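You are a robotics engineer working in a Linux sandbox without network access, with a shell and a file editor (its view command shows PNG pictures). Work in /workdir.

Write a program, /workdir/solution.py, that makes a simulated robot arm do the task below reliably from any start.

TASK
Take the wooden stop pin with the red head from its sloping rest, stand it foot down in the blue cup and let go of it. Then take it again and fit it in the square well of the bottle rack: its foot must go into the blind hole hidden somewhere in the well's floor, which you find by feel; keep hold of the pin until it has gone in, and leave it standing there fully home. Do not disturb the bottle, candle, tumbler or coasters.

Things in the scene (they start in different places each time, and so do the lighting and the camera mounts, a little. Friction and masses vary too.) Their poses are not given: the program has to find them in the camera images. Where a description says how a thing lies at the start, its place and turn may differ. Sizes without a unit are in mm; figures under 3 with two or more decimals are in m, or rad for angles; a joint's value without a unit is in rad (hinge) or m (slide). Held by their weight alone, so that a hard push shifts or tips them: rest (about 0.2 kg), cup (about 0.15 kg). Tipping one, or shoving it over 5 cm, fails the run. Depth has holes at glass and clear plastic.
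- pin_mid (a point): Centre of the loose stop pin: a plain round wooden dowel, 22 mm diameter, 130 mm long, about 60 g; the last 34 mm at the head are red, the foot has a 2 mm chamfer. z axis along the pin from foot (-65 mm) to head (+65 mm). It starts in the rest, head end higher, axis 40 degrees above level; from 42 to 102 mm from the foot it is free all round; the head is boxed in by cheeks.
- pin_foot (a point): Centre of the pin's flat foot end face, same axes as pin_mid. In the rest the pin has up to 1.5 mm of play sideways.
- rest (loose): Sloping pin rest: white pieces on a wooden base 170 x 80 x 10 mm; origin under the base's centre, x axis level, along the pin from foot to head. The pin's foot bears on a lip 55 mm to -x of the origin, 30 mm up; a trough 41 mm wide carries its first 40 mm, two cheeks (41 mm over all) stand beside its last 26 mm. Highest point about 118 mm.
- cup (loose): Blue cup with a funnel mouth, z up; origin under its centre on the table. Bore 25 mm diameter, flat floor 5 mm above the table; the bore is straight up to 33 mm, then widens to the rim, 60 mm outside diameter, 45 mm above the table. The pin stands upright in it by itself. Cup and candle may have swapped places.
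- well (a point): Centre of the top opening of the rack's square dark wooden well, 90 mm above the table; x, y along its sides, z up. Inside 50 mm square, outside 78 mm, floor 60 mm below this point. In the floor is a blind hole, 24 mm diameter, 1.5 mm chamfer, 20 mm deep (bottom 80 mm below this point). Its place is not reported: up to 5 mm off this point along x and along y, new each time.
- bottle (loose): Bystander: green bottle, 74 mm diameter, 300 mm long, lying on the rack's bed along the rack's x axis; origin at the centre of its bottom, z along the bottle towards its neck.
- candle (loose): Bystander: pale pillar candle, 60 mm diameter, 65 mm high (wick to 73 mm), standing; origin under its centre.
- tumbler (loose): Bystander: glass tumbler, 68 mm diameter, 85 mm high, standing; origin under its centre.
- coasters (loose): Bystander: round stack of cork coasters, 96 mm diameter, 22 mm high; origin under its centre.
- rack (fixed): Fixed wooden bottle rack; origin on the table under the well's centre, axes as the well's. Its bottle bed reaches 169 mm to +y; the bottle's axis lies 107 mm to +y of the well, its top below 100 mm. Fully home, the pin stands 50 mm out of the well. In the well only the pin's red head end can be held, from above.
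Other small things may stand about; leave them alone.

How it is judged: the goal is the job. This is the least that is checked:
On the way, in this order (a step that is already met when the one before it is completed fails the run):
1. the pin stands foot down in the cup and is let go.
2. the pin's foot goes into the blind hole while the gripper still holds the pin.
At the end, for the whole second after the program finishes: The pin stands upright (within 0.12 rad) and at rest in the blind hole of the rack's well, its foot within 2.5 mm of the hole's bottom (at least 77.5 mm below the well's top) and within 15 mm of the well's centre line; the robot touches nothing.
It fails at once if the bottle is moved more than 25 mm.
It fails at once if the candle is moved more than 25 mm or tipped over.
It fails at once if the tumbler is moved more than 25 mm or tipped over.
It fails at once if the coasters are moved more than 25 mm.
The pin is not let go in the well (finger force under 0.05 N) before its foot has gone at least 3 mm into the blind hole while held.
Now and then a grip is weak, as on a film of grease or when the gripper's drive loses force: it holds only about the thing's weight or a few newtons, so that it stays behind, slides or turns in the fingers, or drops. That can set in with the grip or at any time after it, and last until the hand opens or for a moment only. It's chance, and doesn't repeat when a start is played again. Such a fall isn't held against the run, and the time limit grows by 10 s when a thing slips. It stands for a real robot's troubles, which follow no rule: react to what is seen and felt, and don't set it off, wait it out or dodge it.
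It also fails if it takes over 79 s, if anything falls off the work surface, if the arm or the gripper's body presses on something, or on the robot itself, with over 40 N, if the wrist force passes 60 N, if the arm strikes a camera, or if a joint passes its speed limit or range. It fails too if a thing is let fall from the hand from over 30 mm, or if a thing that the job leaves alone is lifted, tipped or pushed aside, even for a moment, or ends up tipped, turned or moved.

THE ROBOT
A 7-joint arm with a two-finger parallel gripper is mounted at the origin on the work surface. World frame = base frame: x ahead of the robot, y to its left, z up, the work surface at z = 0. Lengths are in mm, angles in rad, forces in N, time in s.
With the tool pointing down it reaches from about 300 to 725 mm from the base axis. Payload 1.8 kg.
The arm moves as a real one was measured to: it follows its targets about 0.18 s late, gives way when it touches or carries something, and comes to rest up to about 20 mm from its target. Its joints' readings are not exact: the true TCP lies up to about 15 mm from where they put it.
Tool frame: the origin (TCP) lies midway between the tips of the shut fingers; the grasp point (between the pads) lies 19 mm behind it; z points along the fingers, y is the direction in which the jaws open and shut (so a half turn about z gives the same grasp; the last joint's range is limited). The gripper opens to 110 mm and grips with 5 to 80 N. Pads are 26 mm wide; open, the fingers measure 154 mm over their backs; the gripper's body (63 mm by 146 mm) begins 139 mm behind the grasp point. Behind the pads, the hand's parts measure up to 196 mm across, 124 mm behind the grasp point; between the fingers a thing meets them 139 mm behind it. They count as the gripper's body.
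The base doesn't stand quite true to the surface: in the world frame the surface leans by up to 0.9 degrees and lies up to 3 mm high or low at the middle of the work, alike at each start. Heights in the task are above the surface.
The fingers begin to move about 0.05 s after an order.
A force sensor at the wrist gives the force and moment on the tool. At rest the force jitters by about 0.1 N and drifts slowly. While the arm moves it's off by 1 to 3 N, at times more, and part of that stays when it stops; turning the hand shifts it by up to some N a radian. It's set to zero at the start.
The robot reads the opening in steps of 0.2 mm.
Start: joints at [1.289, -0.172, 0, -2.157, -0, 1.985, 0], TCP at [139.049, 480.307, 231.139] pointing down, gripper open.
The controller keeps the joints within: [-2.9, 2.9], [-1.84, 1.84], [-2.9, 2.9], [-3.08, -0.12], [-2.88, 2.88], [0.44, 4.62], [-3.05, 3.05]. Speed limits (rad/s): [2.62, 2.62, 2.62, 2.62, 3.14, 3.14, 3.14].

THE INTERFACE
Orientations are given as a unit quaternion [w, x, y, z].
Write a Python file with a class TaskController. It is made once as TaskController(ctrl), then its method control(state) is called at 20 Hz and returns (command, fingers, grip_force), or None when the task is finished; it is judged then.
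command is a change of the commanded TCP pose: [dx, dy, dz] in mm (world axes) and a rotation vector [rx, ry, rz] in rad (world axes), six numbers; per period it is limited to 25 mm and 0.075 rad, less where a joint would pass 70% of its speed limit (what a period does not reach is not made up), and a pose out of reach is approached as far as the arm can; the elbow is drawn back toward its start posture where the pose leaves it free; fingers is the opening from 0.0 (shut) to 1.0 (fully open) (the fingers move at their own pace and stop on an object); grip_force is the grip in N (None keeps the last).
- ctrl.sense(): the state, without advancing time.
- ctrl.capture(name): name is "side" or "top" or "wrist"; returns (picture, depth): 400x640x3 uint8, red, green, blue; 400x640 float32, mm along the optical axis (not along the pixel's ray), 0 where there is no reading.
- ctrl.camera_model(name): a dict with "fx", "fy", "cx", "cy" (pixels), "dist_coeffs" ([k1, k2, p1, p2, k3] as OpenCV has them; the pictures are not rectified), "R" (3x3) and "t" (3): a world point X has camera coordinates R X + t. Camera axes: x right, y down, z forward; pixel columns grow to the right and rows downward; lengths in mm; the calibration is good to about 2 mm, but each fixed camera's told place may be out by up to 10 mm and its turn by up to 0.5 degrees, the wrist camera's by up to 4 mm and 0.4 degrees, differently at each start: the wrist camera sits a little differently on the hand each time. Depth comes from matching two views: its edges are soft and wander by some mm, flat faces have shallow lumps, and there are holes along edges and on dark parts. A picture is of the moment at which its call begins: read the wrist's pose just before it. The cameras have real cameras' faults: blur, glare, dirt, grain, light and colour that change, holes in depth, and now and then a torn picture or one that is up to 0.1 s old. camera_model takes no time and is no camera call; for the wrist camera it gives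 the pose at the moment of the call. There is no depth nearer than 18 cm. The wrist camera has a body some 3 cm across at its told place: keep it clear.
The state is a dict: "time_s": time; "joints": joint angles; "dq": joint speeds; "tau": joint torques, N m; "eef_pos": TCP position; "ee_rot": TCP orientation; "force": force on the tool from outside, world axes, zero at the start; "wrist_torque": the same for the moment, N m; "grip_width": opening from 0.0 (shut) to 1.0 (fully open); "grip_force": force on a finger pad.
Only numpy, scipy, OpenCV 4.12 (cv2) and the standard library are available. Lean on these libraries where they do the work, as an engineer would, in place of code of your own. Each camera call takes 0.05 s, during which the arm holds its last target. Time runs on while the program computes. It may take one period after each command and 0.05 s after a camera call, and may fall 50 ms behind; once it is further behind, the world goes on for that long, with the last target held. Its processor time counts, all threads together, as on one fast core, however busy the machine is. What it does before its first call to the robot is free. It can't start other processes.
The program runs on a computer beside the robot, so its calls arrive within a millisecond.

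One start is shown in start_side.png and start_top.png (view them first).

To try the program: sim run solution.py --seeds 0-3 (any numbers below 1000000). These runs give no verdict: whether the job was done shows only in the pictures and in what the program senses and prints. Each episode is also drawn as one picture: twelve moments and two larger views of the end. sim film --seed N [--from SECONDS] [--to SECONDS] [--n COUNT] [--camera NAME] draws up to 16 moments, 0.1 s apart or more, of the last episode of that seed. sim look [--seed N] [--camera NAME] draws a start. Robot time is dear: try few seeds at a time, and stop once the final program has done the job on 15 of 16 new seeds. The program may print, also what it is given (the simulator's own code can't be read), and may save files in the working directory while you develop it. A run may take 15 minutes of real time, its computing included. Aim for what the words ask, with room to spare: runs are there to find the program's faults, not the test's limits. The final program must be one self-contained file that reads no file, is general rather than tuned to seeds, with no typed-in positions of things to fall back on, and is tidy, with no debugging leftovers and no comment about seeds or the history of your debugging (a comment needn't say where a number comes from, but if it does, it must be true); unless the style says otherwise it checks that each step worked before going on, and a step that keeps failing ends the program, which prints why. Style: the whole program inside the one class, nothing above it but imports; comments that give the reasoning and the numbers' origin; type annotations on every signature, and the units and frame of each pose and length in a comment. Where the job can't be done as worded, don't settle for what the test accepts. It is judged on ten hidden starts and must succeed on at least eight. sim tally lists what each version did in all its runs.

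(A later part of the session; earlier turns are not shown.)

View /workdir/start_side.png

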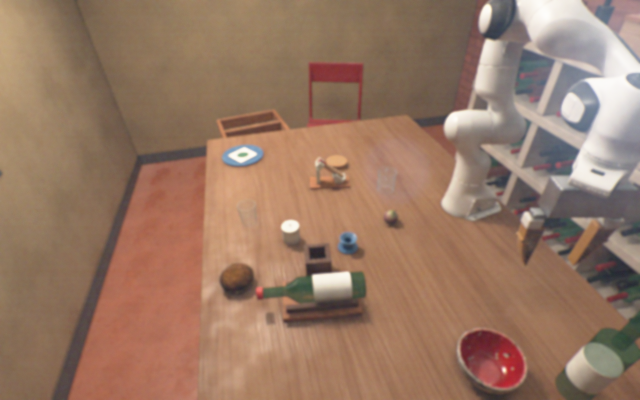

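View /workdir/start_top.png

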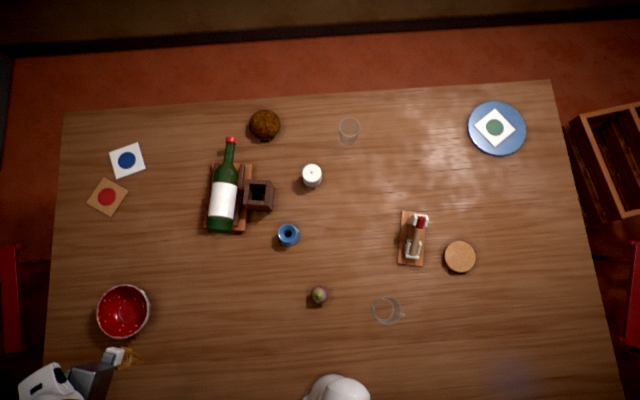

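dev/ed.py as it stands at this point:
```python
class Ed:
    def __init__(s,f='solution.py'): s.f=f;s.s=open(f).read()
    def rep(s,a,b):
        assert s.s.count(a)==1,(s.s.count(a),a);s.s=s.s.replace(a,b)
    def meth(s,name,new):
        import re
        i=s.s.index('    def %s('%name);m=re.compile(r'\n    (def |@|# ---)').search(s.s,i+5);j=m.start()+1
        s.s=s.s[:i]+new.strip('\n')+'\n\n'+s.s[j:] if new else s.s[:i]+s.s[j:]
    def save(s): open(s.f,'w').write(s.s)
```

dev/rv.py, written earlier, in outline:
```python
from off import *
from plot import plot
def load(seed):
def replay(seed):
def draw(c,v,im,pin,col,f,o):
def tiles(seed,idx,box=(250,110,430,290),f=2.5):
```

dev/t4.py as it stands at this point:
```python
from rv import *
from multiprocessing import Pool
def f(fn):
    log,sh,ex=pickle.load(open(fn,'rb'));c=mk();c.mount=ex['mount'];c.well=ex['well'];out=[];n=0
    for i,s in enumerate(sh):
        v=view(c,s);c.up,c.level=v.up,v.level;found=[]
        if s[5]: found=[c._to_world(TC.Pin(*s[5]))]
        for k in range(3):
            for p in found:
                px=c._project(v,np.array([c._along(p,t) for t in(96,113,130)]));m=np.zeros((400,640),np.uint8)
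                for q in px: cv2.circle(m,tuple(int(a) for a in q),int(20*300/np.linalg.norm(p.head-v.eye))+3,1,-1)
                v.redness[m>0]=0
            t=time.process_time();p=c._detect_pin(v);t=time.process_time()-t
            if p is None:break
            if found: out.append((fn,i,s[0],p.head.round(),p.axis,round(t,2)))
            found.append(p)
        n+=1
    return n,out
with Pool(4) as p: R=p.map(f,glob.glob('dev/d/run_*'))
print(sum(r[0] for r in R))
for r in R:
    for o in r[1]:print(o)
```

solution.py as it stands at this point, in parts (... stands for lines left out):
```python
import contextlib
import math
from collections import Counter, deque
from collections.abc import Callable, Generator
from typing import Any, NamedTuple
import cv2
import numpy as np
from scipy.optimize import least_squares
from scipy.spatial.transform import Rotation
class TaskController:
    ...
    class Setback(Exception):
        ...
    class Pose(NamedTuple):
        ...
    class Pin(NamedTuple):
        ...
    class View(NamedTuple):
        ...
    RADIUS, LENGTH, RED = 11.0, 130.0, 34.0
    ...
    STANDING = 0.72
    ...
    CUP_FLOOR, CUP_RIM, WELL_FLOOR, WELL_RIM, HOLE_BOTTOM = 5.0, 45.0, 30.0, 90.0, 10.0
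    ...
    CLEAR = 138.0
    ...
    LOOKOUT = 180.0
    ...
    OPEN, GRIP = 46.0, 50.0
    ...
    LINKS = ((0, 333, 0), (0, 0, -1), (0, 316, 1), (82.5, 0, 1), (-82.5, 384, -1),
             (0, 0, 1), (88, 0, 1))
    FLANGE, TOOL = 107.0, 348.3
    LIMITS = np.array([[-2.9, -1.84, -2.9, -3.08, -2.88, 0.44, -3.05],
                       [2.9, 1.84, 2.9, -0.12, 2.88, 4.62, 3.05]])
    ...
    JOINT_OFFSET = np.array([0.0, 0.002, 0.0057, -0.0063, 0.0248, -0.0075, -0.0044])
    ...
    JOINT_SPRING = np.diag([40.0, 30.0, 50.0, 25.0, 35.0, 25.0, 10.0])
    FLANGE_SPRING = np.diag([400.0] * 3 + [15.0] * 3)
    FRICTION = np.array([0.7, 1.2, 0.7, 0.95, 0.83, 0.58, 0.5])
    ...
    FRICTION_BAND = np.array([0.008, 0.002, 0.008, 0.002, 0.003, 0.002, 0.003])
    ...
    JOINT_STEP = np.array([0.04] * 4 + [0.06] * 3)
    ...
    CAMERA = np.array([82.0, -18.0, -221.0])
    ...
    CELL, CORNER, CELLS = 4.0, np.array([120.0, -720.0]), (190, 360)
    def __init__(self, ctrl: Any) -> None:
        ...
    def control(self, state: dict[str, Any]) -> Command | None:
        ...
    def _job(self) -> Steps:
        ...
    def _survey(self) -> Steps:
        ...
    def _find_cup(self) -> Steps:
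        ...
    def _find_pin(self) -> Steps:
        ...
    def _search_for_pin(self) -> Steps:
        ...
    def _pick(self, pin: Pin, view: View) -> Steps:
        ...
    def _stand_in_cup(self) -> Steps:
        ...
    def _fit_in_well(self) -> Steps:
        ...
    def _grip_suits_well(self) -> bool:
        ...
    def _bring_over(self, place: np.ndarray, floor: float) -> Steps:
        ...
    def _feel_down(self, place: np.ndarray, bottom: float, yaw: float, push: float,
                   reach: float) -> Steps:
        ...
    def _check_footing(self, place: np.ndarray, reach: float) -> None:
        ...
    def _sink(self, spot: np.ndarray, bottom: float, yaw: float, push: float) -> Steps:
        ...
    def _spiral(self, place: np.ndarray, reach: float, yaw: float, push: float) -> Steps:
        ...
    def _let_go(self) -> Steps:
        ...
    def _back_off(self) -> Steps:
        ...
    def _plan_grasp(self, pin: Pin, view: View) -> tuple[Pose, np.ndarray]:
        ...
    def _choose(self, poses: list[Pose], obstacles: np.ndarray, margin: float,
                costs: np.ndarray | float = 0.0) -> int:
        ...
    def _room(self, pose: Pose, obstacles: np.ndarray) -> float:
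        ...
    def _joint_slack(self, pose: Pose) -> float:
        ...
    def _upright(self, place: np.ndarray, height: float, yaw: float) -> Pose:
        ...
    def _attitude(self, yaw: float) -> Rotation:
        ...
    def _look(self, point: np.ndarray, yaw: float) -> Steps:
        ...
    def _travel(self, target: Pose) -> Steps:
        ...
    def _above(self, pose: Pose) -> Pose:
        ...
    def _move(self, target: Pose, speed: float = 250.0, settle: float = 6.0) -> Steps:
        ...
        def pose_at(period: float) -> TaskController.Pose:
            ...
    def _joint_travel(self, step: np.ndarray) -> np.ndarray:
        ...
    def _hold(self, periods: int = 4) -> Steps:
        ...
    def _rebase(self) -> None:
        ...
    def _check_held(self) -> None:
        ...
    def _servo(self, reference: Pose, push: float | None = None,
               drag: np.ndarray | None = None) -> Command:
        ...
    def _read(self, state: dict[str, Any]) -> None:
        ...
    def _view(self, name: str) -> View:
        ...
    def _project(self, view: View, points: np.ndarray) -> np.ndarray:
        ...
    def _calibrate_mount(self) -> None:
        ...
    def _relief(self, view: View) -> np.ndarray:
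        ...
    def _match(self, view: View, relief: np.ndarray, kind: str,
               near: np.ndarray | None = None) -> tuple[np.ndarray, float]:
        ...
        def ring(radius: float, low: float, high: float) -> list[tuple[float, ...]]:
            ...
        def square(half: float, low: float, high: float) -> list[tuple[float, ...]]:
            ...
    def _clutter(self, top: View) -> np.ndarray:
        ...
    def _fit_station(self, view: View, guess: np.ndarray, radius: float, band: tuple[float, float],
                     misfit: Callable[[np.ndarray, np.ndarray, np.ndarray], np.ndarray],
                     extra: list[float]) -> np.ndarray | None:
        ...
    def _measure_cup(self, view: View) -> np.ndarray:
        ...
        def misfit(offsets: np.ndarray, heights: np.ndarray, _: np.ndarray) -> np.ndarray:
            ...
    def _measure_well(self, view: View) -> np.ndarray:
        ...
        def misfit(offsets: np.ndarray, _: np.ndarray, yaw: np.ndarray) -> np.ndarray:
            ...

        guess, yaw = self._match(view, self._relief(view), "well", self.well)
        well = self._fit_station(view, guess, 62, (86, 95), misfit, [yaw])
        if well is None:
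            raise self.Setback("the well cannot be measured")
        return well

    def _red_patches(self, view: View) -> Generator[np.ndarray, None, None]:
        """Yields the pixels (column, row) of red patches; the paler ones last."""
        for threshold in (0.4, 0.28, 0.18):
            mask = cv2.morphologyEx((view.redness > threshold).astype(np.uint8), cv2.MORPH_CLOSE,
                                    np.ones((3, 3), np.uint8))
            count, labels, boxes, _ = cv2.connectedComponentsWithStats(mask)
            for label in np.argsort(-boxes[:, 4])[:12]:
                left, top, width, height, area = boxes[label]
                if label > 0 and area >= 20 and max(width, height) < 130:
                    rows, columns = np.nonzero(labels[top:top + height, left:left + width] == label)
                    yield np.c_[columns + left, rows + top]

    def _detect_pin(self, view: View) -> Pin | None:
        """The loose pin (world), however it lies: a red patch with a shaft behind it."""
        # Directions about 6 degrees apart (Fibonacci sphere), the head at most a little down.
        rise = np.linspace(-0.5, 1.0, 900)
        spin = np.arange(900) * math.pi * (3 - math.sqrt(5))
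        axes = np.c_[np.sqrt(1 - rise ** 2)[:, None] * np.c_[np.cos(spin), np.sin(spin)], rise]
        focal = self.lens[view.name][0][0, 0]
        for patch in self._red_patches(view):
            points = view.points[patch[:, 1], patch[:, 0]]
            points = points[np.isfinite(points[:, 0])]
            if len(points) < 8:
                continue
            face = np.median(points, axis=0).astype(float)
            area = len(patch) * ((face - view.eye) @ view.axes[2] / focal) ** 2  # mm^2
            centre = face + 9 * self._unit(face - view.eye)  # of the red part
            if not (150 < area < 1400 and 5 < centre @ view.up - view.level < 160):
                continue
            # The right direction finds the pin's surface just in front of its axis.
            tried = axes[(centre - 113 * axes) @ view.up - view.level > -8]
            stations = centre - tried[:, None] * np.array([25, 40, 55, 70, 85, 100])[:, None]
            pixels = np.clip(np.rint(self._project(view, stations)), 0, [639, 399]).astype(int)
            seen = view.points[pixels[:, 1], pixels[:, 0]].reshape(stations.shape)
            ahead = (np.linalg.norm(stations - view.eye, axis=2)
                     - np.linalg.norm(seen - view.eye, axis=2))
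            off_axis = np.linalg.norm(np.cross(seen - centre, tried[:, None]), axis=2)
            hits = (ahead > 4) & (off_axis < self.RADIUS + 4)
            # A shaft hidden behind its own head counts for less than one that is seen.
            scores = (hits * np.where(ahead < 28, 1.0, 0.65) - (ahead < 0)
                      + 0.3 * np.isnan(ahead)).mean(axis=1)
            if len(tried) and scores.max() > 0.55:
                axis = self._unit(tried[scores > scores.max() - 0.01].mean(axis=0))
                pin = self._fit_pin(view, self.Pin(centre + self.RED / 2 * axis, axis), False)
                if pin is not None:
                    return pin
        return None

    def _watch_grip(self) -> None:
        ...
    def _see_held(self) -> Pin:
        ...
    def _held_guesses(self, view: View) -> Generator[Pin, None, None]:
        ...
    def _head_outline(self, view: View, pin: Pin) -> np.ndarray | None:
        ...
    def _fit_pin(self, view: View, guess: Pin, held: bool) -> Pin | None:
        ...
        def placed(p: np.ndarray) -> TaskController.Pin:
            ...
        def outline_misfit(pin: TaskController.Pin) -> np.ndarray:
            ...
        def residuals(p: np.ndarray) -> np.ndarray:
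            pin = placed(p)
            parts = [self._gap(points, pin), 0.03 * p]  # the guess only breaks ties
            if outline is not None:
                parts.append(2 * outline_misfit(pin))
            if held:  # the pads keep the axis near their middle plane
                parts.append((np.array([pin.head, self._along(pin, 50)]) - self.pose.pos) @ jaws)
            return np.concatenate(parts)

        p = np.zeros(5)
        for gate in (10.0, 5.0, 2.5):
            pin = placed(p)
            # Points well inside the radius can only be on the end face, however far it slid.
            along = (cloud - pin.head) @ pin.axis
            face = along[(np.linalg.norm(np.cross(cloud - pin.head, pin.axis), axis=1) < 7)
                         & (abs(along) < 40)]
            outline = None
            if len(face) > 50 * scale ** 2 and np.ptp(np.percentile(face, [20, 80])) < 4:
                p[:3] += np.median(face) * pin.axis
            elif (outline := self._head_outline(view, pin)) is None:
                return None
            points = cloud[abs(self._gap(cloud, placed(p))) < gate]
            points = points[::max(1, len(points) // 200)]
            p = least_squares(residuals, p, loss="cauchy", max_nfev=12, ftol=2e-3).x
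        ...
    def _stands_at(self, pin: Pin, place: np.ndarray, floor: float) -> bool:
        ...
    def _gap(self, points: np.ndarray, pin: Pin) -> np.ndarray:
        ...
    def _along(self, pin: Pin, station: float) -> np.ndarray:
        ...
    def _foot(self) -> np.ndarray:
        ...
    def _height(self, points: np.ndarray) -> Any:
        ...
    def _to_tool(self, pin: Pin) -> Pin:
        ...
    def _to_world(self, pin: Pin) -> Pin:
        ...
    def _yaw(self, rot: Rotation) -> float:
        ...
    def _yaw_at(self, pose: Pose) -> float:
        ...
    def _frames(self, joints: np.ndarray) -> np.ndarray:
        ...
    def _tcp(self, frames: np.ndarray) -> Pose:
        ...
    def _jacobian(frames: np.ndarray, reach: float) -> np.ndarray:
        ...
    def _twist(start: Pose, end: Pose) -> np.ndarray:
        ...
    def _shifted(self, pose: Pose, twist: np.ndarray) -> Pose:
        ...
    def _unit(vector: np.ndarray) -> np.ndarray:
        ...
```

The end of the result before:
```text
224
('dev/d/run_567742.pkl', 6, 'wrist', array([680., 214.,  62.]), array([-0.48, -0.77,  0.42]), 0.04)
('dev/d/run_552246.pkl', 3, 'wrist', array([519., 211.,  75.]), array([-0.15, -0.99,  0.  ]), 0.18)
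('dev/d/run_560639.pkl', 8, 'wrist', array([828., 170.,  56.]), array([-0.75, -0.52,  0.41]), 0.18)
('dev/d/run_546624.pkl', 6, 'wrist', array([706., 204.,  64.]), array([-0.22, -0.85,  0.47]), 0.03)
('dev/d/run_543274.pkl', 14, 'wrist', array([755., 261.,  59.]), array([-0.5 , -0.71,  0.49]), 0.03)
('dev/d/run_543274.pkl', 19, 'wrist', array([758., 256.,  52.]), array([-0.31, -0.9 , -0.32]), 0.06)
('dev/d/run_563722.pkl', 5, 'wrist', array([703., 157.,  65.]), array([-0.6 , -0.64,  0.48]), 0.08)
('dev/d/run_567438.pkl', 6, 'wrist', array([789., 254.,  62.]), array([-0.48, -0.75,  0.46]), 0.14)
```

```bash
cd /workdir; cat > dev/e6.py <<'E'
from ed import Ed
e=Ed()
i=e.s.index("        # It is the pin if it is above the table");j=e.s.index("    # ------------------------------------------------------------------ geometry")
e.s=e.s[:i]+'''        pin = placed(p)
        tolerance = 0.6 + 0.5 / scale  # mm; the depth gets rougher with distance
        if (len(points) < 40 or np.median(abs(self._gap(points, pin))) > tolerance
                or outline is not None and np.median(abs(outline_misfit(pin))) > tolerance + 0.3):
            return None
        return pin if self._shaft_is_there(view, pin, held) else None

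    def _shaft_is_there(self, view: View, pin: Pin, held: bool) -> bool:
        """Tells the pin (world) from other red things, such as the bottle's cap."""
        stations = np.array([self._along(pin, station) for station in range(8, 96, 3)])
        pixels = np.clip(np.rint(self._project(view, stations)), 0, [639, 399]).astype(int)
        seen = view.points[pixels[:, 1], pixels[:, 0]]
        beyond = np.linalg.norm(seen - view.eye, axis=1) > np.linalg.norm(stations - view.eye, axis=1)
        # It must be above the table and hide what is behind it. Fingers, cup or well may in
        # turn hide a held or standing pin, but a lying one is in plain view.
        return bool(beyond.sum() <= 2 and (stations @ view.up).min() - view.level > 5
                    and (held or pin.axis @ view.up > self.STANDING
                         or np.mean(abs(self._gap(seen, pin)) < 3) > 0.45))

'''+e.s[j:]
e.save()
E
python3 dev/e6.py; python3 dev/t4.py; cat > dev/t5.py <<'E'
from rv import *
# every saved view: is the pin still found where it should be?
from multiprocessing import Pool
def f(fn):
    log,sh,ex=pickle.load(open(fn,'rb'));c=mk();c.mount=ex['mount'];c.well=ex['well'];o=''
    for i,s in enumerate(sh):
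        v=view(c,s);c.up,c.level=v.up,v.level
        if s[5]:
            c.held=TC.Pin(*s[5]);o+=' H' if any(c._fit_pin(v,c._to_world(g),True) for g in c._held_guesses(v)) else ' h!'
        elif i!=1:
            p=c._detect_pin(v);o+=' %s%s'%(s[0][0],'-' if p is None else int(c._height(p.head)))
    return fn[-10:],o
with Pool(4) as p:
    for r in p.map(f,glob.glob('dev/d/run_*')):print(*r)
E
python3 dev/t5.py
```

```text
224
('dev/d/run_567742.pkl', 6, 'wrist', array([680., 214.,  62.]), array([-0.48, -0.77,  0.42]), 0.03)
('dev/d/run_552246.pkl', 3, 'wrist', array([519., 211.,  75.]), array([-0.15, -0.99,  0.  ]), 0.18)
('dev/d/run_560639.pkl', 8, 'wrist', array([828., 170.,  56.]), array([-0.75, -0.52,  0.41]), 0.18)
('dev/d/run_546624.pkl', 6, 'wrist', array([706., 204.,  64.]), array([-0.22, -0.85,  0.47]), 0.03)
('dev/d/run_543274.pkl', 14, 'wrist', array([755., 261.,  59.]), array([-0.5 , -0.71,  0.49]), 0.04)
('dev/d/run_543274.pkl', 19, 'wrist', array([758., 256.,  52.]), array([-0.31, -0.9 , -0.32]), 0.08)
('dev/d/run_563722.pkl', 5, 'wrist', array([703., 157.,  65.]), array([-0.6 , -0.64,  0.48]), 0.09)
('dev/d/run_567438.pkl', 6, 'wrist', array([789., 254.,  62.]), array([-0.48, -0.75,  0.46]), 0.15)
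554890.pkl  t112 w- w113 w112 H H w135 H H w139
544786.pkl  t113 w- w- w112 H H w- H H H w139
562170.pkl  t112 w- w112 w112 H H w134 w134 H H w139
567742.pkl  t- w- w113 w113 H H w135 w- w10 w10 H H H w135 H H H H w140
552246.pkl  t114 w- w112 w112 w10 w10 H H w134 H H H w139
560639.pkl  t112 w- w- w112 w113 H H H w- H H w139
546624.pkl  t111 w- w113 w112 H H w134 H H H H H w134 H H w139
543274.pkl  t112 w- w112 w113 H H w134 w10 w10 w10 w10 H H H w- H H H H w140
575116.pkl  t- w- w- w112 w10 w10 w10 w10 H H w134 H H H w139
559337.pkl  t113 w- w- w112 H H w134 H w139 w139 H H H H w139
557512.pkl  t110 w- w- w112 H H w134 H w141 w142 H H w139
554322.pkl  t- w- w- w112 H H w134 H H H w139
563722.pkl  t- w- w- w113 H H w134 H H H w140
542638.pkl  t112 w113 w113 w113 H H w135 H H H w140
567438.pkl  t113 w- w112 w113 H H w134 H H w139
566398.pkl  t113 w- w112 w112 H H w- H H w139
```

```bash
cd /workdir; cat > dev/e7.py <<'E'
from ed import Ed
e=Ed()
e.meth('_red_patches','''
    def _head_patches(self, view: View) -> Generator[np.ndarray, None, None]:
        """Yields the pixels (column, row) of patches that may be the pin's head."""
        # Glare can whiten a standing pin's top, but nothing else ends 125 to 165 mm up.
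        for mask in (view.redness > 0.4, abs(view.height - 145) < 20, view.redness > 0.28,
                     view.redness > 0.18):
            mask = cv2.morphologyEx(mask.astype(np.uint8), cv2.MORPH_CLOSE, np.ones((3, 3), np.uint8))
            _, labels, boxes, _ = cv2.connectedComponentsWithStats(mask)
            for label in np.argsort(-boxes[:, 4])[:12]:
                left, top, width, height, area = boxes[label]
                if label > 0 and area >= 20 and max(width, height) < 130:
                    rows, columns = np.nonzero(labels[top:top + height, left:left + width] == label)
                    yield np.c_[columns + left, rows + top]
''')
e.s=e.s.replace("_red_patches","_head_patches")
e.meth('_shaft_is_there','''
    def _shaft_is_there(self, view: View, pin: Pin, held: bool) -> bool:
        """Tells the pin (world) from other reddish things, such as the rack's boards."""
        marks = np.arange(8, 128, 3)  # mm from the foot
        stations = np.array([self._along(pin, mark) for mark in marks])
        columns, rows = np.clip(np.rint(self._project(view, stations)), 0, [639, 399]).astype(int).T
        seen, redness = view.points[rows, columns], view.redness[rows, columns]
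        # It must be above the table and hide what is behind it.
        beyond = np.linalg.norm(seen - view.eye, axis=1) > np.linalg.norm(stations - view.eye, axis=1)
        if beyond.sum() > 3 or (stations @ view.up).min() - view.level < 5:
            return False
        if held or pin.axis @ view.up > self.STANDING:  # fingers, cup or well may hide it
            return True
        # A lying pin is in plain view, and its head much redder than its shaft.
        wood = marks < self.LENGTH - self.RED
        self.dbg=(np.mean(abs(self._gap(seen[wood], pin)) < 3),np.percentile(redness[~wood], 70) - np.median(redness[wood]))
        return bool(np.mean(abs(self._gap(seen[wood], pin)) < 3) > 0.4
                    and np.percentile(redness[~wood], 70) - np.median(redness[wood]) > 0.15)
''')
e.save()
E
python3 dev/e7.py; sed -i 's/p.axis,round(t,2)))/p.axis,round(t,2),c.dbg if hasattr(c,"dbg") else 0))/' dev/t4.py;  sed -i "s/else int(c._height(p.head)))/else int(c._height(p.head)))+('(%.1f,%.2f)'%c.dbg if p and p.axis[2]<.72 else '')/" dev/t5.py; python3 dev/t4.py; python3 dev/t5.py
```

```text
224
('dev/d/run_554890.pkl', 7, 'wrist', array([573., -29., 133.]), array([0.03, 0.08, 1.  ]), 0.03, (np.float64(1.0), np.float32(0.45952058)))
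('dev/d/run_554890.pkl', 7, 'wrist', array([573., -29., 133.]), array([0.03, 0.08, 1.  ]), 0.04, (np.float64(1.0), np.float32(0.45952058)))
('dev/d/run_554890.pkl', 9, 'wrist', array([636., 239., 137.]), array([-0.01, -0.  ,  1.  ]), 0.11, (np.float64(1.0), np.float32(0.45952058)))
('dev/d/run_554890.pkl', 9, 'wrist', array([636., 239., 137.]), array([-0.01, -0.  ,  1.  ]), 0.09, (np.float64(1.0), np.float32(0.45952058)))
('dev/d/run_554890.pkl', 9, 'wrist', array([636., 239., 137.]), array([-0.01, -0.  ,  1.  ]), 0.1, (np.float64(1.0), np.float32(0.45952058)))
('dev/d/run_554890.pkl', 10, 'wrist', array([636., 239., 137.]), array([0.01, 0.01, 1.  ]), 0.04, (np.float64(1.0), np.float32(0.45952058)))
('dev/d/run_554890.pkl', 10, 'wrist', array([636., 239., 137.]), array([0.01, 0.01, 1.  ]), 0.04, (np.float64(1.0), np.float32(0.45952058)))
('dev/d/run_544786.pkl', 7, 'wrist', array([700., -12., 135.]), array([0.02, 0.03, 1.  ]), 0.04, (np.float64(1.0), np.float32(0.6254136)))
('dev/d/run_544786.pkl', 7, 'wrist', array([700., -12., 135.]), array([0.02, 0.03, 1.  ]), 0.04, (np.float64(1.0), np.float32(0.6254136)))
('dev/d/run_544786.pkl', 9, 'wrist', array([480., 307., 160.]), array([0.01, 0.01, 1.  ]), 0.05, (np.float64(1.0), np.float32(0.6254136)))
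('dev/d/run_544786.pkl', 9, 'wrist', array([480., 307., 160.]), array([0.01, 0.01, 1.  ]), 0.04, (np.float64(1.0), np.float32(0.6254136)))
('dev/d/run_544786.pkl', 9, 'wrist', array([480., 307., 160.]), array([0.01, 0.01, 1.  ]), 0.05, (np.float64(1.0), np.float32(0.6254136)))
('dev/d/run_544786.pkl', 10, 'wrist', array([481., 311., 141.]), array([ 0.  , -0.02,  1.  ]), 0.05, (np.float64(1.0), np.float32(0.6254136)))
('dev/d/run_544786.pkl', 10, 'wrist', array([481., 311., 141.]), array([ 0.  , -0.02,  1.  ]), 0.05, (np.float64(1.0), np.float32(0.6254136)))
('dev/d/run_544786.pkl', 10, 'wrist', array([481., 311., 141.]), array([ 0.  , -0.02,  1.  ]), 0.05, (np.float64(1.0), np.float32(0.6254136)))
('dev/d/run_544786.pkl', 11, 'wrist', array([482., 312., 140.]), array([0.01, 0.01, 1.  ]), 0.04, (np.float64(1.0), np.float32(0.6254136)))
('dev/d/run_544786.pkl', 11, 'wrist', array([482., 312., 140.]), array([0.01, 0.01, 1.  ]), 0.04, (np.float64(1.0), np.float32(0.6254136)))
('dev/d/run_562170.pkl', 8, 'wrist', array([618., -94., 133.]), array([0.02, 0.05, 1.  ]), 0.04, (np.float64(1.0), np.float32(0.5606719)))
('dev/d/run_562170.pkl', 8, 'wrist', array([618., -94., 133.]), array([0.02, 0.05, 1.  ]), 0.04, (np.float64(1.0), np.float32(0.5606719)))
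('dev/d/run_562170.pkl', 10, 'wrist', array([430., 329., 139.]), array([ 0.01, -0.  ,  1.  ]), 0.05, (np.float64(1.0), np.float32(0.5606719)))
('dev/d/run_562170.pkl', 10, 'wrist', array([430., 329., 139.]), array([ 0.01, -0.  ,  1.  ]), 0.05, (np.float64(1.0), np.float32(0.5606719)))
('dev/d/run_562170.pkl', 10, 'wrist', array([430., 329., 139.]), array([ 0.01, -0.  ,  1.  ]), 0.06, (np.float64(1.0), np.float32(0.5606719)))
('dev/d/run_562170.pkl', 11, 'wrist', array([429., 328., 139.]), array([0.02, 0.01, 1.  ]), 0.05, (np.float64(1.0), np.float32(0.5606719)))
('dev/d/run_562170.pkl', 11, 'wrist', array([429., 328., 139.]), array([0.02, 0.01, 1.  ]), 0.04, (np.float64(1.0), np.float32(0.5606719)))
('dev/d/run_567742.pkl', 7, 'wrist', array([576., -88., 135.]), array([-0.1 , -0.07,  0.99]), 0.04, (np.float64(1.0), np.float32(0.03623405)))
('dev/d/run_567742.pkl', 7, 'wrist', array([576., -88., 135.]), array([-0.1 , -0.07,  0.99]), 0.04, (np.float64(1.0), np.float32(0.03623405)))
('dev/d/run_567742.pkl', 13, 'wrist', array([577., -83., 133.]), array([ 0.01, -0.  ,  1.  ]), 0.07, (np.float64(1.0), np.float32(0.23188649)))
('dev/d/run_567742.pkl', 13, 'wrist', array([577., -83., 133.]), array([ 0.01, -0.  ,  1.  ]), 0.08, (np.float64(1.0), np.float32(0.23188649)))
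('dev/d/run_567742.pkl', 13, 'wrist', array([577., -83., 133.]), array([ 0.01, -0.  ,  1.  ]), 0.09, (np.float64(1.0), np.float32(0.23188649)))
('dev/d/run_567742.pkl', 19, 'wrist', array([525., 129., 139.]), array([ 0., -0.,  1.]), 0.05, (np.float64(1.0), np.float32(0.23188649)))
('dev/d/run_567742.pkl', 19, 'wrist', array([525., 129., 139.]), array([ 0., -0.,  1.]), 0.04, (np.float64(1.0), np.float32(0.23188649)))
('dev/d/run_552246.pkl', 9, 'wrist', array([568.,  10., 131.]), array([0.07, 0.07, 1.  ]), 0.04, (np.float64(1.0), np.float32(0.4076389)))
('dev/d/run_552246.pkl', 9, 'wrist', array([568.,  10., 131.]), array([0.07, 0.07, 1.  ]), 0.05, (np.float64(1.0), np.float32(0.4076389)))
('dev/d/run_552246.pkl', 13, 'wrist', array([493., 256., 136.]), array([0.01, 0.02, 1.  ]), 0.05, (np.float64(1.0), np.float32(0.4076389)))
('dev/d/run_552246.pkl', 13, 'wrist', array([493., 256., 136.]), array([0.01, 0.02, 1.  ]), 0.04, (np.float64(1.0), np.float32(0.4076389)))
('dev/d/run_560639.pkl', 9, 'wrist', array([ 480., -119.,  130.]), array([-0.09, -0.06,  0.99]), 0.04, (np.float64(1.0), np.float32(0.016292453)))
('dev/d/run_560639.pkl', 9, 'wrist', array([ 480., -119.,  130.]), array([-0.09, -0.06,  0.99]), 0.03, (np.float64(1.0), np.float32(0.016292453)))
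('dev/d/run_560639.pkl', 11, 'wrist', array([660., 111., 133.]), array([0.01, 0.  , 1.  ]), 0.05, (np.float64(1.0), np.float32(0.016292453)))
('dev/d/run_560639.pkl', 11, 'wrist', array([660., 111., 133.]), array([0.01, 0.  , 1.  ]), 0.04, (np.float64(1.0), np.float32(0.016292453)))
('dev/d/run_560639.pkl', 11, 'wrist', array([660., 111., 133.]), array([0.01, 0.  , 1.  ]), 0.04, (np.float64(1.0), np.float32(0.016292453)))
('dev/d/run_560639.pkl', 12, 'wrist', array([661., 110., 133.]), array([ 0.01, -0.01,  1.  ]), 0.05, (np.float64(1.0), np.float32(0.016292453)))
('dev/d/run_560639.pkl', 12, 'wrist', array([661., 110., 133.]), array([ 0.01, -0.01,  1.  ]), 0.04, (np.float64(1.0), np.float32(0.016292453)))
('dev/d/run_546624.pkl', 7, 'wrist', array([679.,  73., 133.]), array([ 0.08, -0.09,  0.99]), 0.04, (np.float64(0.8333333333333334), np.float32(0.14035386)))
('dev/d/run_546624.pkl', 7, 'wrist', array([679.,  73., 133.]), array([ 0.08, -0.09,  0.99]), 0.04, (np.float64(0.8333333333333334), np.float32(0.14035386)))
('dev/d/run_546624.pkl', 13, 'wrist', array([677.,  74., 133.]), array([-0.01, -0.02,  1.  ]), 0.05, (np.float64(0.8333333333333334), np.float32(0.14035386)))
('dev/d/run_546624.pkl', 13, 'wrist', array([677.,  74., 133.]), array([-0.01, -0.02,  1.  ]), 0.05, (np.float64(0.8333333333333334), np.float32(0.14035386)))
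('dev/d/run_546624.pkl', 16, 'wrist', array([556.,  99., 139.]), array([-0.,  0.,  1.]), 0.04, (np.float64(0.8333333333333334), np.float32(0.14035386)))
('dev/d/run_546624.pkl', 16, 'wrist', array([556.,  99., 139.]), array([-0.,  0.,  1.]), 0.04, (np.float64(0.8333333333333334), np.float32(0.14035386)))
('dev/d/run_543274.pkl', 7, 'wrist', array([575., -72., 130.]), array([0.04, 0.11, 0.99]), 0.04, (np.float64(1.0), np.float32(0.55508983)))
('dev/d/run_543274.pkl', 7, 'wrist', array([575., -72., 130.]), array([0.04, 0.11, 0.99]), 0.03, (np.float64(1.0), np.float32(0.55508983)))
('dev/d/run_543274.pkl', 14, 'wrist', array([574., -75., 131.]), array([0.  , 0.01, 1.  ]), 0.08, (np.float64(0.8333333333333334), np.float32(0.055473506)))
('dev/d/run_543274.pkl', 14, 'wrist', array([574., -75., 131.]), array([0.  , 0.01, 1.  ]), 0.08, (np.float64(0.8333333333333334), np.float32(0.055473506)))
('dev/d/run_543274.pkl', 14, 'wrist', array([574., -75., 131.]), array([0.  , 0.01, 1.  ]), 0.08, (np.float64(0.8333333333333334), np.float32(0.055473506)))
('dev/d/run_543274.pkl', 17, 'wrist', array([569., 200., 154.]), array([ 0.01, -0.01,  1.  ]), 0.04, (np.float64(0.8333333333333334), np.float32(0.055473506)))
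('dev/d/run_543274.pkl', 17, 'wrist', array([569., 200., 154.]), array([ 0.01, -0.01,  1.  ]), 0.04, (np.float64(0.8333333333333334), np.float32(0.055473506)))
('dev/d/run_543274.pkl', 17, 'wrist', array([569., 200., 154.]), array([ 0.01, -0.01,  1.  ]), 0.05, (np.float64(0.8333333333333334), np.float32(0.055473506)))
('dev/d/run_543274.pkl', 18, 'wrist', array([564., 202., 154.]), array([0.01, 0.01, 1.  ]), 0.11, (np.float64(0.8333333333333334), np.float32(0.055473506)))
('dev/d/run_543274.pkl', 18, 'wrist', array([564., 202., 154.]), array([0.01, 0.01, 1.  ]), 0.11, (np.float64(0.8333333333333334), np.float32(0.055473506)))
('dev/d/run_543274.pkl', 18, 'wrist', array([564., 202., 154.]), array([0.01, 0.01, 1.  ]), 0.12, (np.float64(0.8333333333333334), np.float32(0.055473506)))
('dev/d/run_543274.pkl', 19, 'wrist', array([566., 196., 134.]), array([-0.02,  0.01,  1.  ]), 0.12, (np.float64(0.8666666666666667), np.float32(0.022161841)))
('dev/d/run_543274.pkl', 19, 'wrist', array([566., 196., 134.]), array([-0.02,  0.01,  1.  ]), 0.11, (np.float64(0.8666666666666667), np.float32(0.022161841)))
('dev/d/run_543274.pkl', 19, 'wrist', array([566., 196., 134.]), array([-0.02,  0.01,  1.  ]), 0.12, (np.float64(0.8666666666666667), np.float32(0.022161841)))
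('dev/d/run_543274.pkl', 20, 'wrist', array([567., 196., 134.]), array([0., 0., 1.]), 0.04, (np.float64(0.8666666666666667), np.float32(0.022161841)))
('dev/d/run_543274.pkl', 20, 'wrist', array([567., 196., 134.]), array([0., 0., 1.]), 0.04, (np.float64(0.8666666666666667), np.float32(0.022161841)))
('dev/d/run_575116.pkl', 10, 'wrist', array([ 618., -115.,  134.]), array([0.02, 0.01, 1.  ]), 0.05, (np.float64(1.0), np.float32(0.300632)))
('dev/d/run_575116.pkl', 10, 'wrist', array([ 618., -115.,  134.]), array([0.02, 0.01, 1.  ]), 0.04, (np.float64(1.0), np.float32(0.300632)))
('dev/d/run_575116.pkl', 10, 'wrist', array([ 618., -115.,  134.]), array([0.02, 0.01, 1.  ]), 0.04, (np.float64(1.0), np.float32(0.300632)))
('dev/d/run_575116.pkl', 15, 'wrist', array([561., 205., 138.]), array([0.02, 0.02, 1.  ]), 0.04, (np.float64(1.0), np.float32(0.300632)))
('dev/d/run_575116.pkl', 15, 'wrist', array([561., 205., 138.]), array([0.02, 0.02, 1.  ]), 0.03, (np.float64(1.0), np.float32(0.300632)))
('dev/d/run_559337.pkl', 9, 'wrist', array([643., 209., 138.]), array([-0.07, -0.09,  0.99]), 0.05, (np.float64(0.9666666666666667), np.float32(0.4938943)))
('dev/d/run_559337.pkl', 9, 'wrist', array([643., 209., 138.]), array([-0.07, -0.09,  0.99]), 0.05, (np.float64(0.9666666666666667), np.float32(0.4938943)))
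('dev/d/run_559337.pkl', 10, 'wrist', array([642., 210., 138.]), array([-0.09, -0.05,  0.99]), 0.05, (np.float64(0.9666666666666667), np.float32(0.4938943)))
('dev/d/run_559337.pkl', 10, 'wrist', array([642., 210., 138.]), array([-0.09, -0.05,  0.99]), 0.04, (np.float64(0.9666666666666667), np.float32(0.4938943)))
('dev/d/run_559337.pkl', 13, 'wrist', array([654., 216., 158.]), array([0.02, 0.01, 1.  ]), 0.05, (np.float64(0.9666666666666667), np.float32(0.4938943)))
('dev/d/run_559337.pkl', 13, 'wrist', array([654., 216., 158.]), array([0.02, 0.01, 1.  ]), 0.05, (np.float64(0.9666666666666667), np.float32(0.4938943)))
('dev/d/run_559337.pkl', 13, 'wrist', array([654., 216., 158.]), array([0.02, 0.01, 1.  ]), 0.05, (np.float64(0.9666666666666667), np.float32(0.4938943)))
('dev/d/run_559337.pkl', 14, 'wrist', array([654., 220., 138.]), array([0.01, 0.  , 1.  ]), 0.03, (np.float64(0.9666666666666667), np.float32(0.4938943)))
('dev/d/run_559337.pkl', 14, 'wrist', array([654., 220., 138.]), array([0.01, 0.  , 1.  ]), 0.04, (np.float64(0.9666666666666667), np.float32(0.4938943)))
('dev/d/run_559337.pkl', 14, 'wrist', array([654., 220., 138.]), array([0.01, 0.  , 1.  ]), 0.04, (np.float64(0.9666666666666667), np.float32(0.4938943)))
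('dev/d/run_559337.pkl', 15, 'wrist', array([654., 220., 138.]), array([ 0., -0.,  1.]), 0.05, (np.float64(0.9666666666666667), np.float32(0.4938943)))
('dev/d/run_559337.pkl', 15, 'wrist', array([654., 220., 138.]), array([ 0., -0.,  1.]), 0.05, (np.float64(0.9666666666666667), np.float32(0.4938943)))
('dev/d/run_557512.pkl', 8, 'wrist', array([438., 238., 160.]), array([ 0.03, -0.05,  1.  ]), 0.05, (np.float64(1.0), np.float32(0.4939604)))
('dev/d/run_557512.pkl', 8, 'wrist', array([438., 238., 160.]), array([ 0.03, -0.05,  1.  ]), 0.05, (np.float64(1.0), np.float32(0.4939604)))
('dev/d/run_557512.pkl', 8, 'wrist', array([438., 238., 160.]), array([ 0.03, -0.05,  1.  ]), 0.05, (np.float64(1.0), np.float32(0.4939604)))
('dev/d/run_557512.pkl', 9, 'wrist', array([467., 194., 142.]), array([ 0.29, -0.5 ,  0.82]), 0.04, (np.float64(1.0), np.float32(0.4939604)))
('dev/d/run_557512.pkl', 9, 'wrist', array([467., 194., 142.]), array([ 0.29, -0.5 ,  0.82]), 0.04, (np.float64(1.0), np.float32(0.4939604)))
('dev/d/run_557512.pkl', 10, 'wrist', array([466., 194., 143.]), array([ 0.27, -0.49,  0.83]), 0.05, (np.float64(1.0), np.float32(0.4939604)))
('dev/d/run_557512.pkl', 10, 'wrist', array([466., 194., 143.]), array([ 0.27, -0.49,  0.83]), 0.05, (np.float64(1.0), np.float32(0.4939604)))
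('dev/d/run_557512.pkl', 13, 'wrist', array([438., 240., 140.]), array([0.02, 0.01, 1.  ]), 0.05, (np.float64(1.0), np.float32(0.4939604)))
('dev/d/run_557512.pkl', 13, 'wrist', array([438., 240., 140.]), array([0.02, 0.01, 1.  ]), 0.05, (np.float64(1.0), np.float32(0.4939604)))
('dev/d/run_554322.pkl', 7, 'wrist', array([424., 116., 132.]), array([0.  , 0.16, 0.99]), 0.08, (np.float64(1.0), np.float32(0.6691625)))
('dev/d/run_554322.pkl', 7, 'wrist', array([424., 116., 132.]), array([0.  , 0.16, 0.99]), 0.11, (np.float64(1.0), np.float32(0.6691625)))
('dev/d/run_554322.pkl', 9, 'wrist', array([507., 282., 156.]), array([0.01, 0.01, 1.  ]), 0.05, (np.float64(1.0), np.float32(0.6691625)))
('dev/d/run_554322.pkl', 9, 'wrist', array([507., 282., 156.]), array([0.01, 0.01, 1.  ]), 0.05, (np.float64(1.0), np.float32(0.6691625)))
('dev/d/run_554322.pkl', 9, 'wrist', array([507., 282., 156.]), array([0.01, 0.01, 1.  ]), 0.05, (np.float64(1.0), np.float32(0.6691625)))
('dev/d/run_554322.pkl', 10, 'wrist', array([505., 287., 136.]), array([0.01, 0.01, 1.  ]), 0.05, (np.float64(1.0), np.float32(0.6691625)))
('dev/d/run_554322.pkl', 10, 'wrist', array([505., 287., 136.]), array([0.01, 0.01, 1.  ]), 0.05, (np.float64(1.0), np.float32(0.6691625)))
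('dev/d/run_554322.pkl', 10, 'wrist', array([505., 287., 136.]), array([0.01, 0.01, 1.  ]), 0.04, (np.float64(1.0), np.float32(0.6691625)))
('dev/d/run_554322.pkl', 11, 'wrist', array([504., 287., 136.]), array([0.01, 0.  , 1.  ]), 0.05, (np.float64(1.0), np.float32(0.6691625)))
('dev/d/run_554322.pkl', 11, 'wrist', array([504., 287., 136.]), array([0.01, 0.  , 1.  ]), 0.05, (np.float64(1.0), np.float32(0.6691625)))
('dev/d/run_563722.pkl', 9, 'wrist', array([526.,  74., 159.]), array([-0., -0.,  1.]), 0.13, (np.float64(0.8666666666666667), np.float32(-0.044612467)))
('dev/d/run_563722.pkl', 9, 'wrist', array([526.,  74., 159.]), array([-0., -0.,  1.]), 0.13, (np.float64(0.8666666666666667), np.float32(-0.044612467)))
('dev/d/run_563722.pkl', 9, 'wrist', array([526.,  74., 159.]), array([-0., -0.,  1.]), 0.13, (np.float64(0.8666666666666667), np.float32(-0.044612467)))
('dev/d/run_563722.pkl', 10, 'wrist', array([526.,  69., 139.]), array([-0.  ,  0.01,  1.  ]), 0.12, (np.float64(0.8666666666666667), np.float32(-0.044612467)))
('dev/d/run_563722.pkl', 10, 'wrist', array([526.,  69., 139.]), array([-0.  ,  0.01,  1.  ]), 0.12, (np.float64(0.8666666666666667), np.float32(-0.044612467)))
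('dev/d/run_563722.pkl', 10, 'wrist', array([526.,  69., 139.]), array([-0.  ,  0.01,  1.  ]), 0.12, (np.float64(0.8666666666666667), np.float32(-0.044612467)))
('dev/d/run_563722.pkl', 11, 'wrist', array([527.,  68., 139.]), array([-0.01,  0.  ,  1.  ]), 0.14, (np.float64(0.8666666666666667), np.float32(-0.044612467)))
('dev/d/run_563722.pkl', 11, 'wrist', array([527.,  68., 139.]), array([-0.01,  0.  ,  1.  ]), 0.14, (np.float64(0.8666666666666667), np.float32(-0.044612467)))
('dev/d/run_542638.pkl', 9, 'wrist', array([449., 121., 160.]), array([0.01, 0.  , 1.  ]), 0.05, (np.float64(1.0), np.float32(0.2982734)))
('dev/d/run_542638.pkl', 9, 'wrist', array([449., 121., 160.]), array([0.01, 0.  , 1.  ]), 0.05, (np.float64(1.0), np.float32(0.2982734)))
('dev/d/run_542638.pkl', 9, 'wrist', array([449., 121., 160.]), array([0.01, 0.  , 1.  ]), 0.05, (np.float64(1.0), np.float32(0.2982734)))
('dev/d/run_542638.pkl', 10, 'wrist', array([452., 121., 140.]), array([-0.,  0.,  1.]), 0.04, (np.float64(1.0), np.float32(0.2982734)))
('dev/d/run_542638.pkl', 10, 'wrist', array([452., 121., 140.]), array([-0.,  0.,  1.]), 0.05, (np.float64(1.0), np.float32(0.2982734)))
('dev/d/run_542638.pkl', 10, 'wrist', array([452., 121., 140.]), array([-0.,  0.,  1.]), 0.05, (np.float64(1.0), np.float32(0.2982734)))
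('dev/d/run_542638.pkl', 11, 'wrist', array([453., 121., 140.]), array([-0.01, -0.01,  1.  ]), 0.04, (np.float64(1.0), np.float32(0.2982734)))
('dev/d/run_542638.pkl', 11, 'wrist', array([453., 121., 140.]), array([-0.01, -0.01,  1.  ]), 0.04, (np.float64(1.0), np.float32(0.2982734)))
('dev/d/run_567438.pkl', 7, 'wrist', array([680.,  74., 131.]), array([-0.04, -0.01,  1.  ]), 0.04, (np.float64(1.0), np.float32(-0.045048565)))
('dev/d/run_567438.pkl', 7, 'wrist', array([680.,  74., 131.]), array([-0.04, -0.01,  1.  ]), 0.04, (np.float64(1.0), np.float32(-0.045048565)))
('dev/d/run_567438.pkl', 9, 'wrist', array([621., 198., 136.]), array([ 0.  , -0.02,  1.  ]), 0.04, (np.float64(1.0), np.float32(-0.045048565)))
('dev/d/run_567438.pkl', 9, 'wrist', array([621., 198., 136.]), array([ 0.  , -0.02,  1.  ]), 0.04, (np.float64(1.0), np.float32(-0.045048565)))
('dev/d/run_567438.pkl', 9, 'wrist', array([621., 198., 136.]), array([ 0.  , -0.02,  1.  ]), 0.05, (np.float64(1.0), np.float32(-0.045048565)))
('dev/d/run_567438.pkl', 10, 'wrist', array([623., 198., 136.]), array([0.  , 0.01, 1.  ]), 0.04, (np.float64(1.0), np.float32(-0.045048565)))
('dev/d/run_567438.pkl', 10, 'wrist', array([623., 198., 136.]), array([0.  , 0.01, 1.  ]), 0.05, (np.float64(1.0), np.float32(-0.045048565)))
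('dev/d/run_566398.pkl', 9, 'wrist', array([662., 278., 137.]), array([0.  , 0.01, 1.  ]), 0.04, (np.float64(0.9333333333333333), np.float32(0.52261466)))
('dev/d/run_566398.pkl', 9, 'wrist', array([662., 278., 137.]), array([0.  , 0.01, 1.  ]), 0.04, (np.float64(0.9333333333333333), np.float32(0.52261466)))
('dev/d/run_566398.pkl', 9, 'wrist', array([662., 278., 137.]), array([0.  , 0.01, 1.  ]), 0.03, (np.float64(0.9333333333333333), np.float32(0.52261466)))
('dev/d/run_566398.pkl', 10, 'wrist', array([663., 278., 138.]), array([-0.  ,  0.01,  1.  ]), 0.04, (np.float64(0.9333333333333333), np.float32(0.52261466)))
('dev/d/run_566398.pkl', 10, 'wrist', array([663., 278., 138.]), array([-0.  ,  0.01,  1.  ]), 0.04, (np.float64(0.9333333333333333), np.float32(0.52261466)))
554890.pkl  t112(0.9,0.61) w- w113(1.0,0.36) w112(1.0,0.46) H H w135 H H w139
544786.pkl  t113(0.7,0.83) w- w- w112(1.0,0.63) H H w135 H H H w139
562170.pkl  t112(0.9,0.69) w- w112(1.0,0.48) w112(1.0,0.56) H H w134 w134 H H w139
567742.pkl  t- w- w113(1.0,0.41) w113(1.0,0.32) H H w135 w- w10(1.0,0.32) w10(1.0,0.23) H H H w135 H H H H w140
552246.pkl  t114(0.8,0.76) w- w112(1.0,0.45) w112(1.0,0.47) w10(1.0,0.39) w10(1.0,0.41) H H w134 H H H w139
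560639.pkl  t112(0.8,0.67) w- w- w112(1.0,0.55) w113(1.0,0.60) H H H w134 H H w139
546624.pkl  t111(1.0,0.73) w- w113(1.0,0.38) w112(1.0,0.47) H H w134 H H H H H w134 H H w139
543274.pkl  t112(0.8,0.51) w- w112(0.9,0.47) w113(1.0,0.56) H H w135 w10(1.0,0.53) w10(1.0,0.55) w10(1.0,0.55) w10(1.0,0.53) H H H w- H H H H w140
575116.pkl  t- w- w- w112(1.0,0.40) w10(0.9,0.35) w10(1.0,0.31) w10(1.0,0.30) w10(1.0,0.30) H H w134 H H H w139
559337.pkl  t113(0.9,0.72) w- w- w112(1.0,0.49) H H w134 H w139 w139 H H H H w139
557512.pkl  t110(0.9,0.69) w- w- w112(1.0,0.49) H H w134 H w141 w142 H H w139
554322.pkl  t- w- w- w112(1.0,0.67) H H w134 H H H w139
563722.pkl  t- w- w- w113(1.0,0.49) H H w134 H H H w140
542638.pkl  t112(0.7,0.65) w- w113(1.0,0.28) w113(1.0,0.30) H H w135 H H H w140
567438.pkl  t113(0.8,0.75) w- w- w113(1.0,0.48) H H w134 H H w139
566398.pkl  t113(0.9,0.63) w- w112(1.0,0.27) w112(0.9,0.52) H H w- H H w139
```

```bash
cd /workdir; sed -i '/self.dbg=/d' solution.py; cat > dev/t6.py <<'E'
from rv import *
from multiprocessing import Pool
def f(fn):
    log,sh,ex=pickle.load(open(fn,'rb'));c=mk();c.mount=ex['mount'];c.well=ex['well'];rng=np.random.default_rng(0);E=[];last=None;T=[]
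    for i,s in enumerate(sh):
        v=view(c,s);c.up,c.level=v.up,v.level
        if s[5]: last=c._to_world(TC.Pin(*s[5]));continue
        if last is None or c._height(last.head)>143 or last.axis[2]<.98: last=None;continue
        p=c._fit_pin(v,last,False);last=None
        if p is None: E.append(-2);continue
        T.append(np.arccos(p.axis@v.up))
        for k in range(10):
            r=c._fit_pin(v,TC.Pin(p.head+rng.normal(0,2,3),Rot.from_rotvec(rng.normal(0,.12,3)).apply(p.axis)),False);E.append(-1 if r is None else np.linalg.norm(r.axis-p.axis))
    return E,T
with Pool(4) as p: R=p.map(f,glob.glob('dev/d/run_*'))
E=np.concatenate([r[0] for r in R]);print(len(E),(E==-1).sum(),(E==-2).sum(),np.percentile(E[E>=0],[50,80,90,95,99])*1000,np.sort(np.concatenate([r[1] for r in R]))*1000)
E
python3 dev/t6.py; cp solution.py dev/keep.py
sed -i 's/for gate in (10.0, 5.0, 2.5)/for gate in (10.0, 8.0, 5.0, 2.5)/' solution.py; python3 dev/t6.py
cp dev/keep.py solution.py; sed -i 's/max_nfev=12, ftol=2e-3/max_nfev=25, ftol=1e-4/' solution.py; python3 dev/t6.py
cp dev/keep.py solution.py; sed -i 's/loss="cauchy", max_nfev=12, ftol=2e-3/loss="soft_l1", max_nfev=15, ftol=1e-3/' solution.py; python3 dev/t6.py; cp dev/keep.py solution.py
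```

```text
350 74 0 [  0.63  41.12 117.88 139.58 159.18] [ 3.56  3.96  4.43  4.71  5.12  5.34  5.44  7.07  7.73  8.17  8.86  9.02  9.22  9.29  9.51  9.6  10.09 10.56 10.64 10.75 10.77 10.81 10.84 11.69 12.84 13.37 13.68 16.39 16.49 17.11 17.83 19.96 20.42
 21.33 23.61]
350 81 0 [  0.25  16.77  73.88 113.03 149.39] [ 2.76  3.78  4.59  4.78  5.44  5.53  7.61  7.78  8.06  8.24  9.02  9.22  9.6  10.09 10.63 10.64 10.75 10.77 10.84 11.69 11.7  12.67 13.37 13.43 13.68 14.07 14.55 16.39 17.11 17.49 17.7  17.91 18.13
 20.79 23.61]
350 76 0 [  0.28  35.45  97.1  133.01 154.67] [ 2.59  4.13  4.68  5.09  5.34  5.44  6.3   6.95  7.58  7.78  9.01  9.2   9.22 10.09 10.26 10.55 10.76 10.77 10.81 11.03 11.69 12.33 12.83 12.95 13.36 13.49 13.7  14.77 16.39 16.45 17.12 20.93 21.33
 21.52 23.61]
350 96 0 [  0.22 107.29 146.03 168.76 179.91] [ 2.    5.76  6.81  9.63  9.67  9.86 10.71 11.05 11.3  11.68 12.54 12.69 13.21 14.08 15.77 17.36 18.46 18.99 19.11 19.24 20.85 21.53 22.92 23.08 29.47 30.75 33.18 34.12 34.81 36.22 39.21 41.72 47.22
 47.98 74.72]
```

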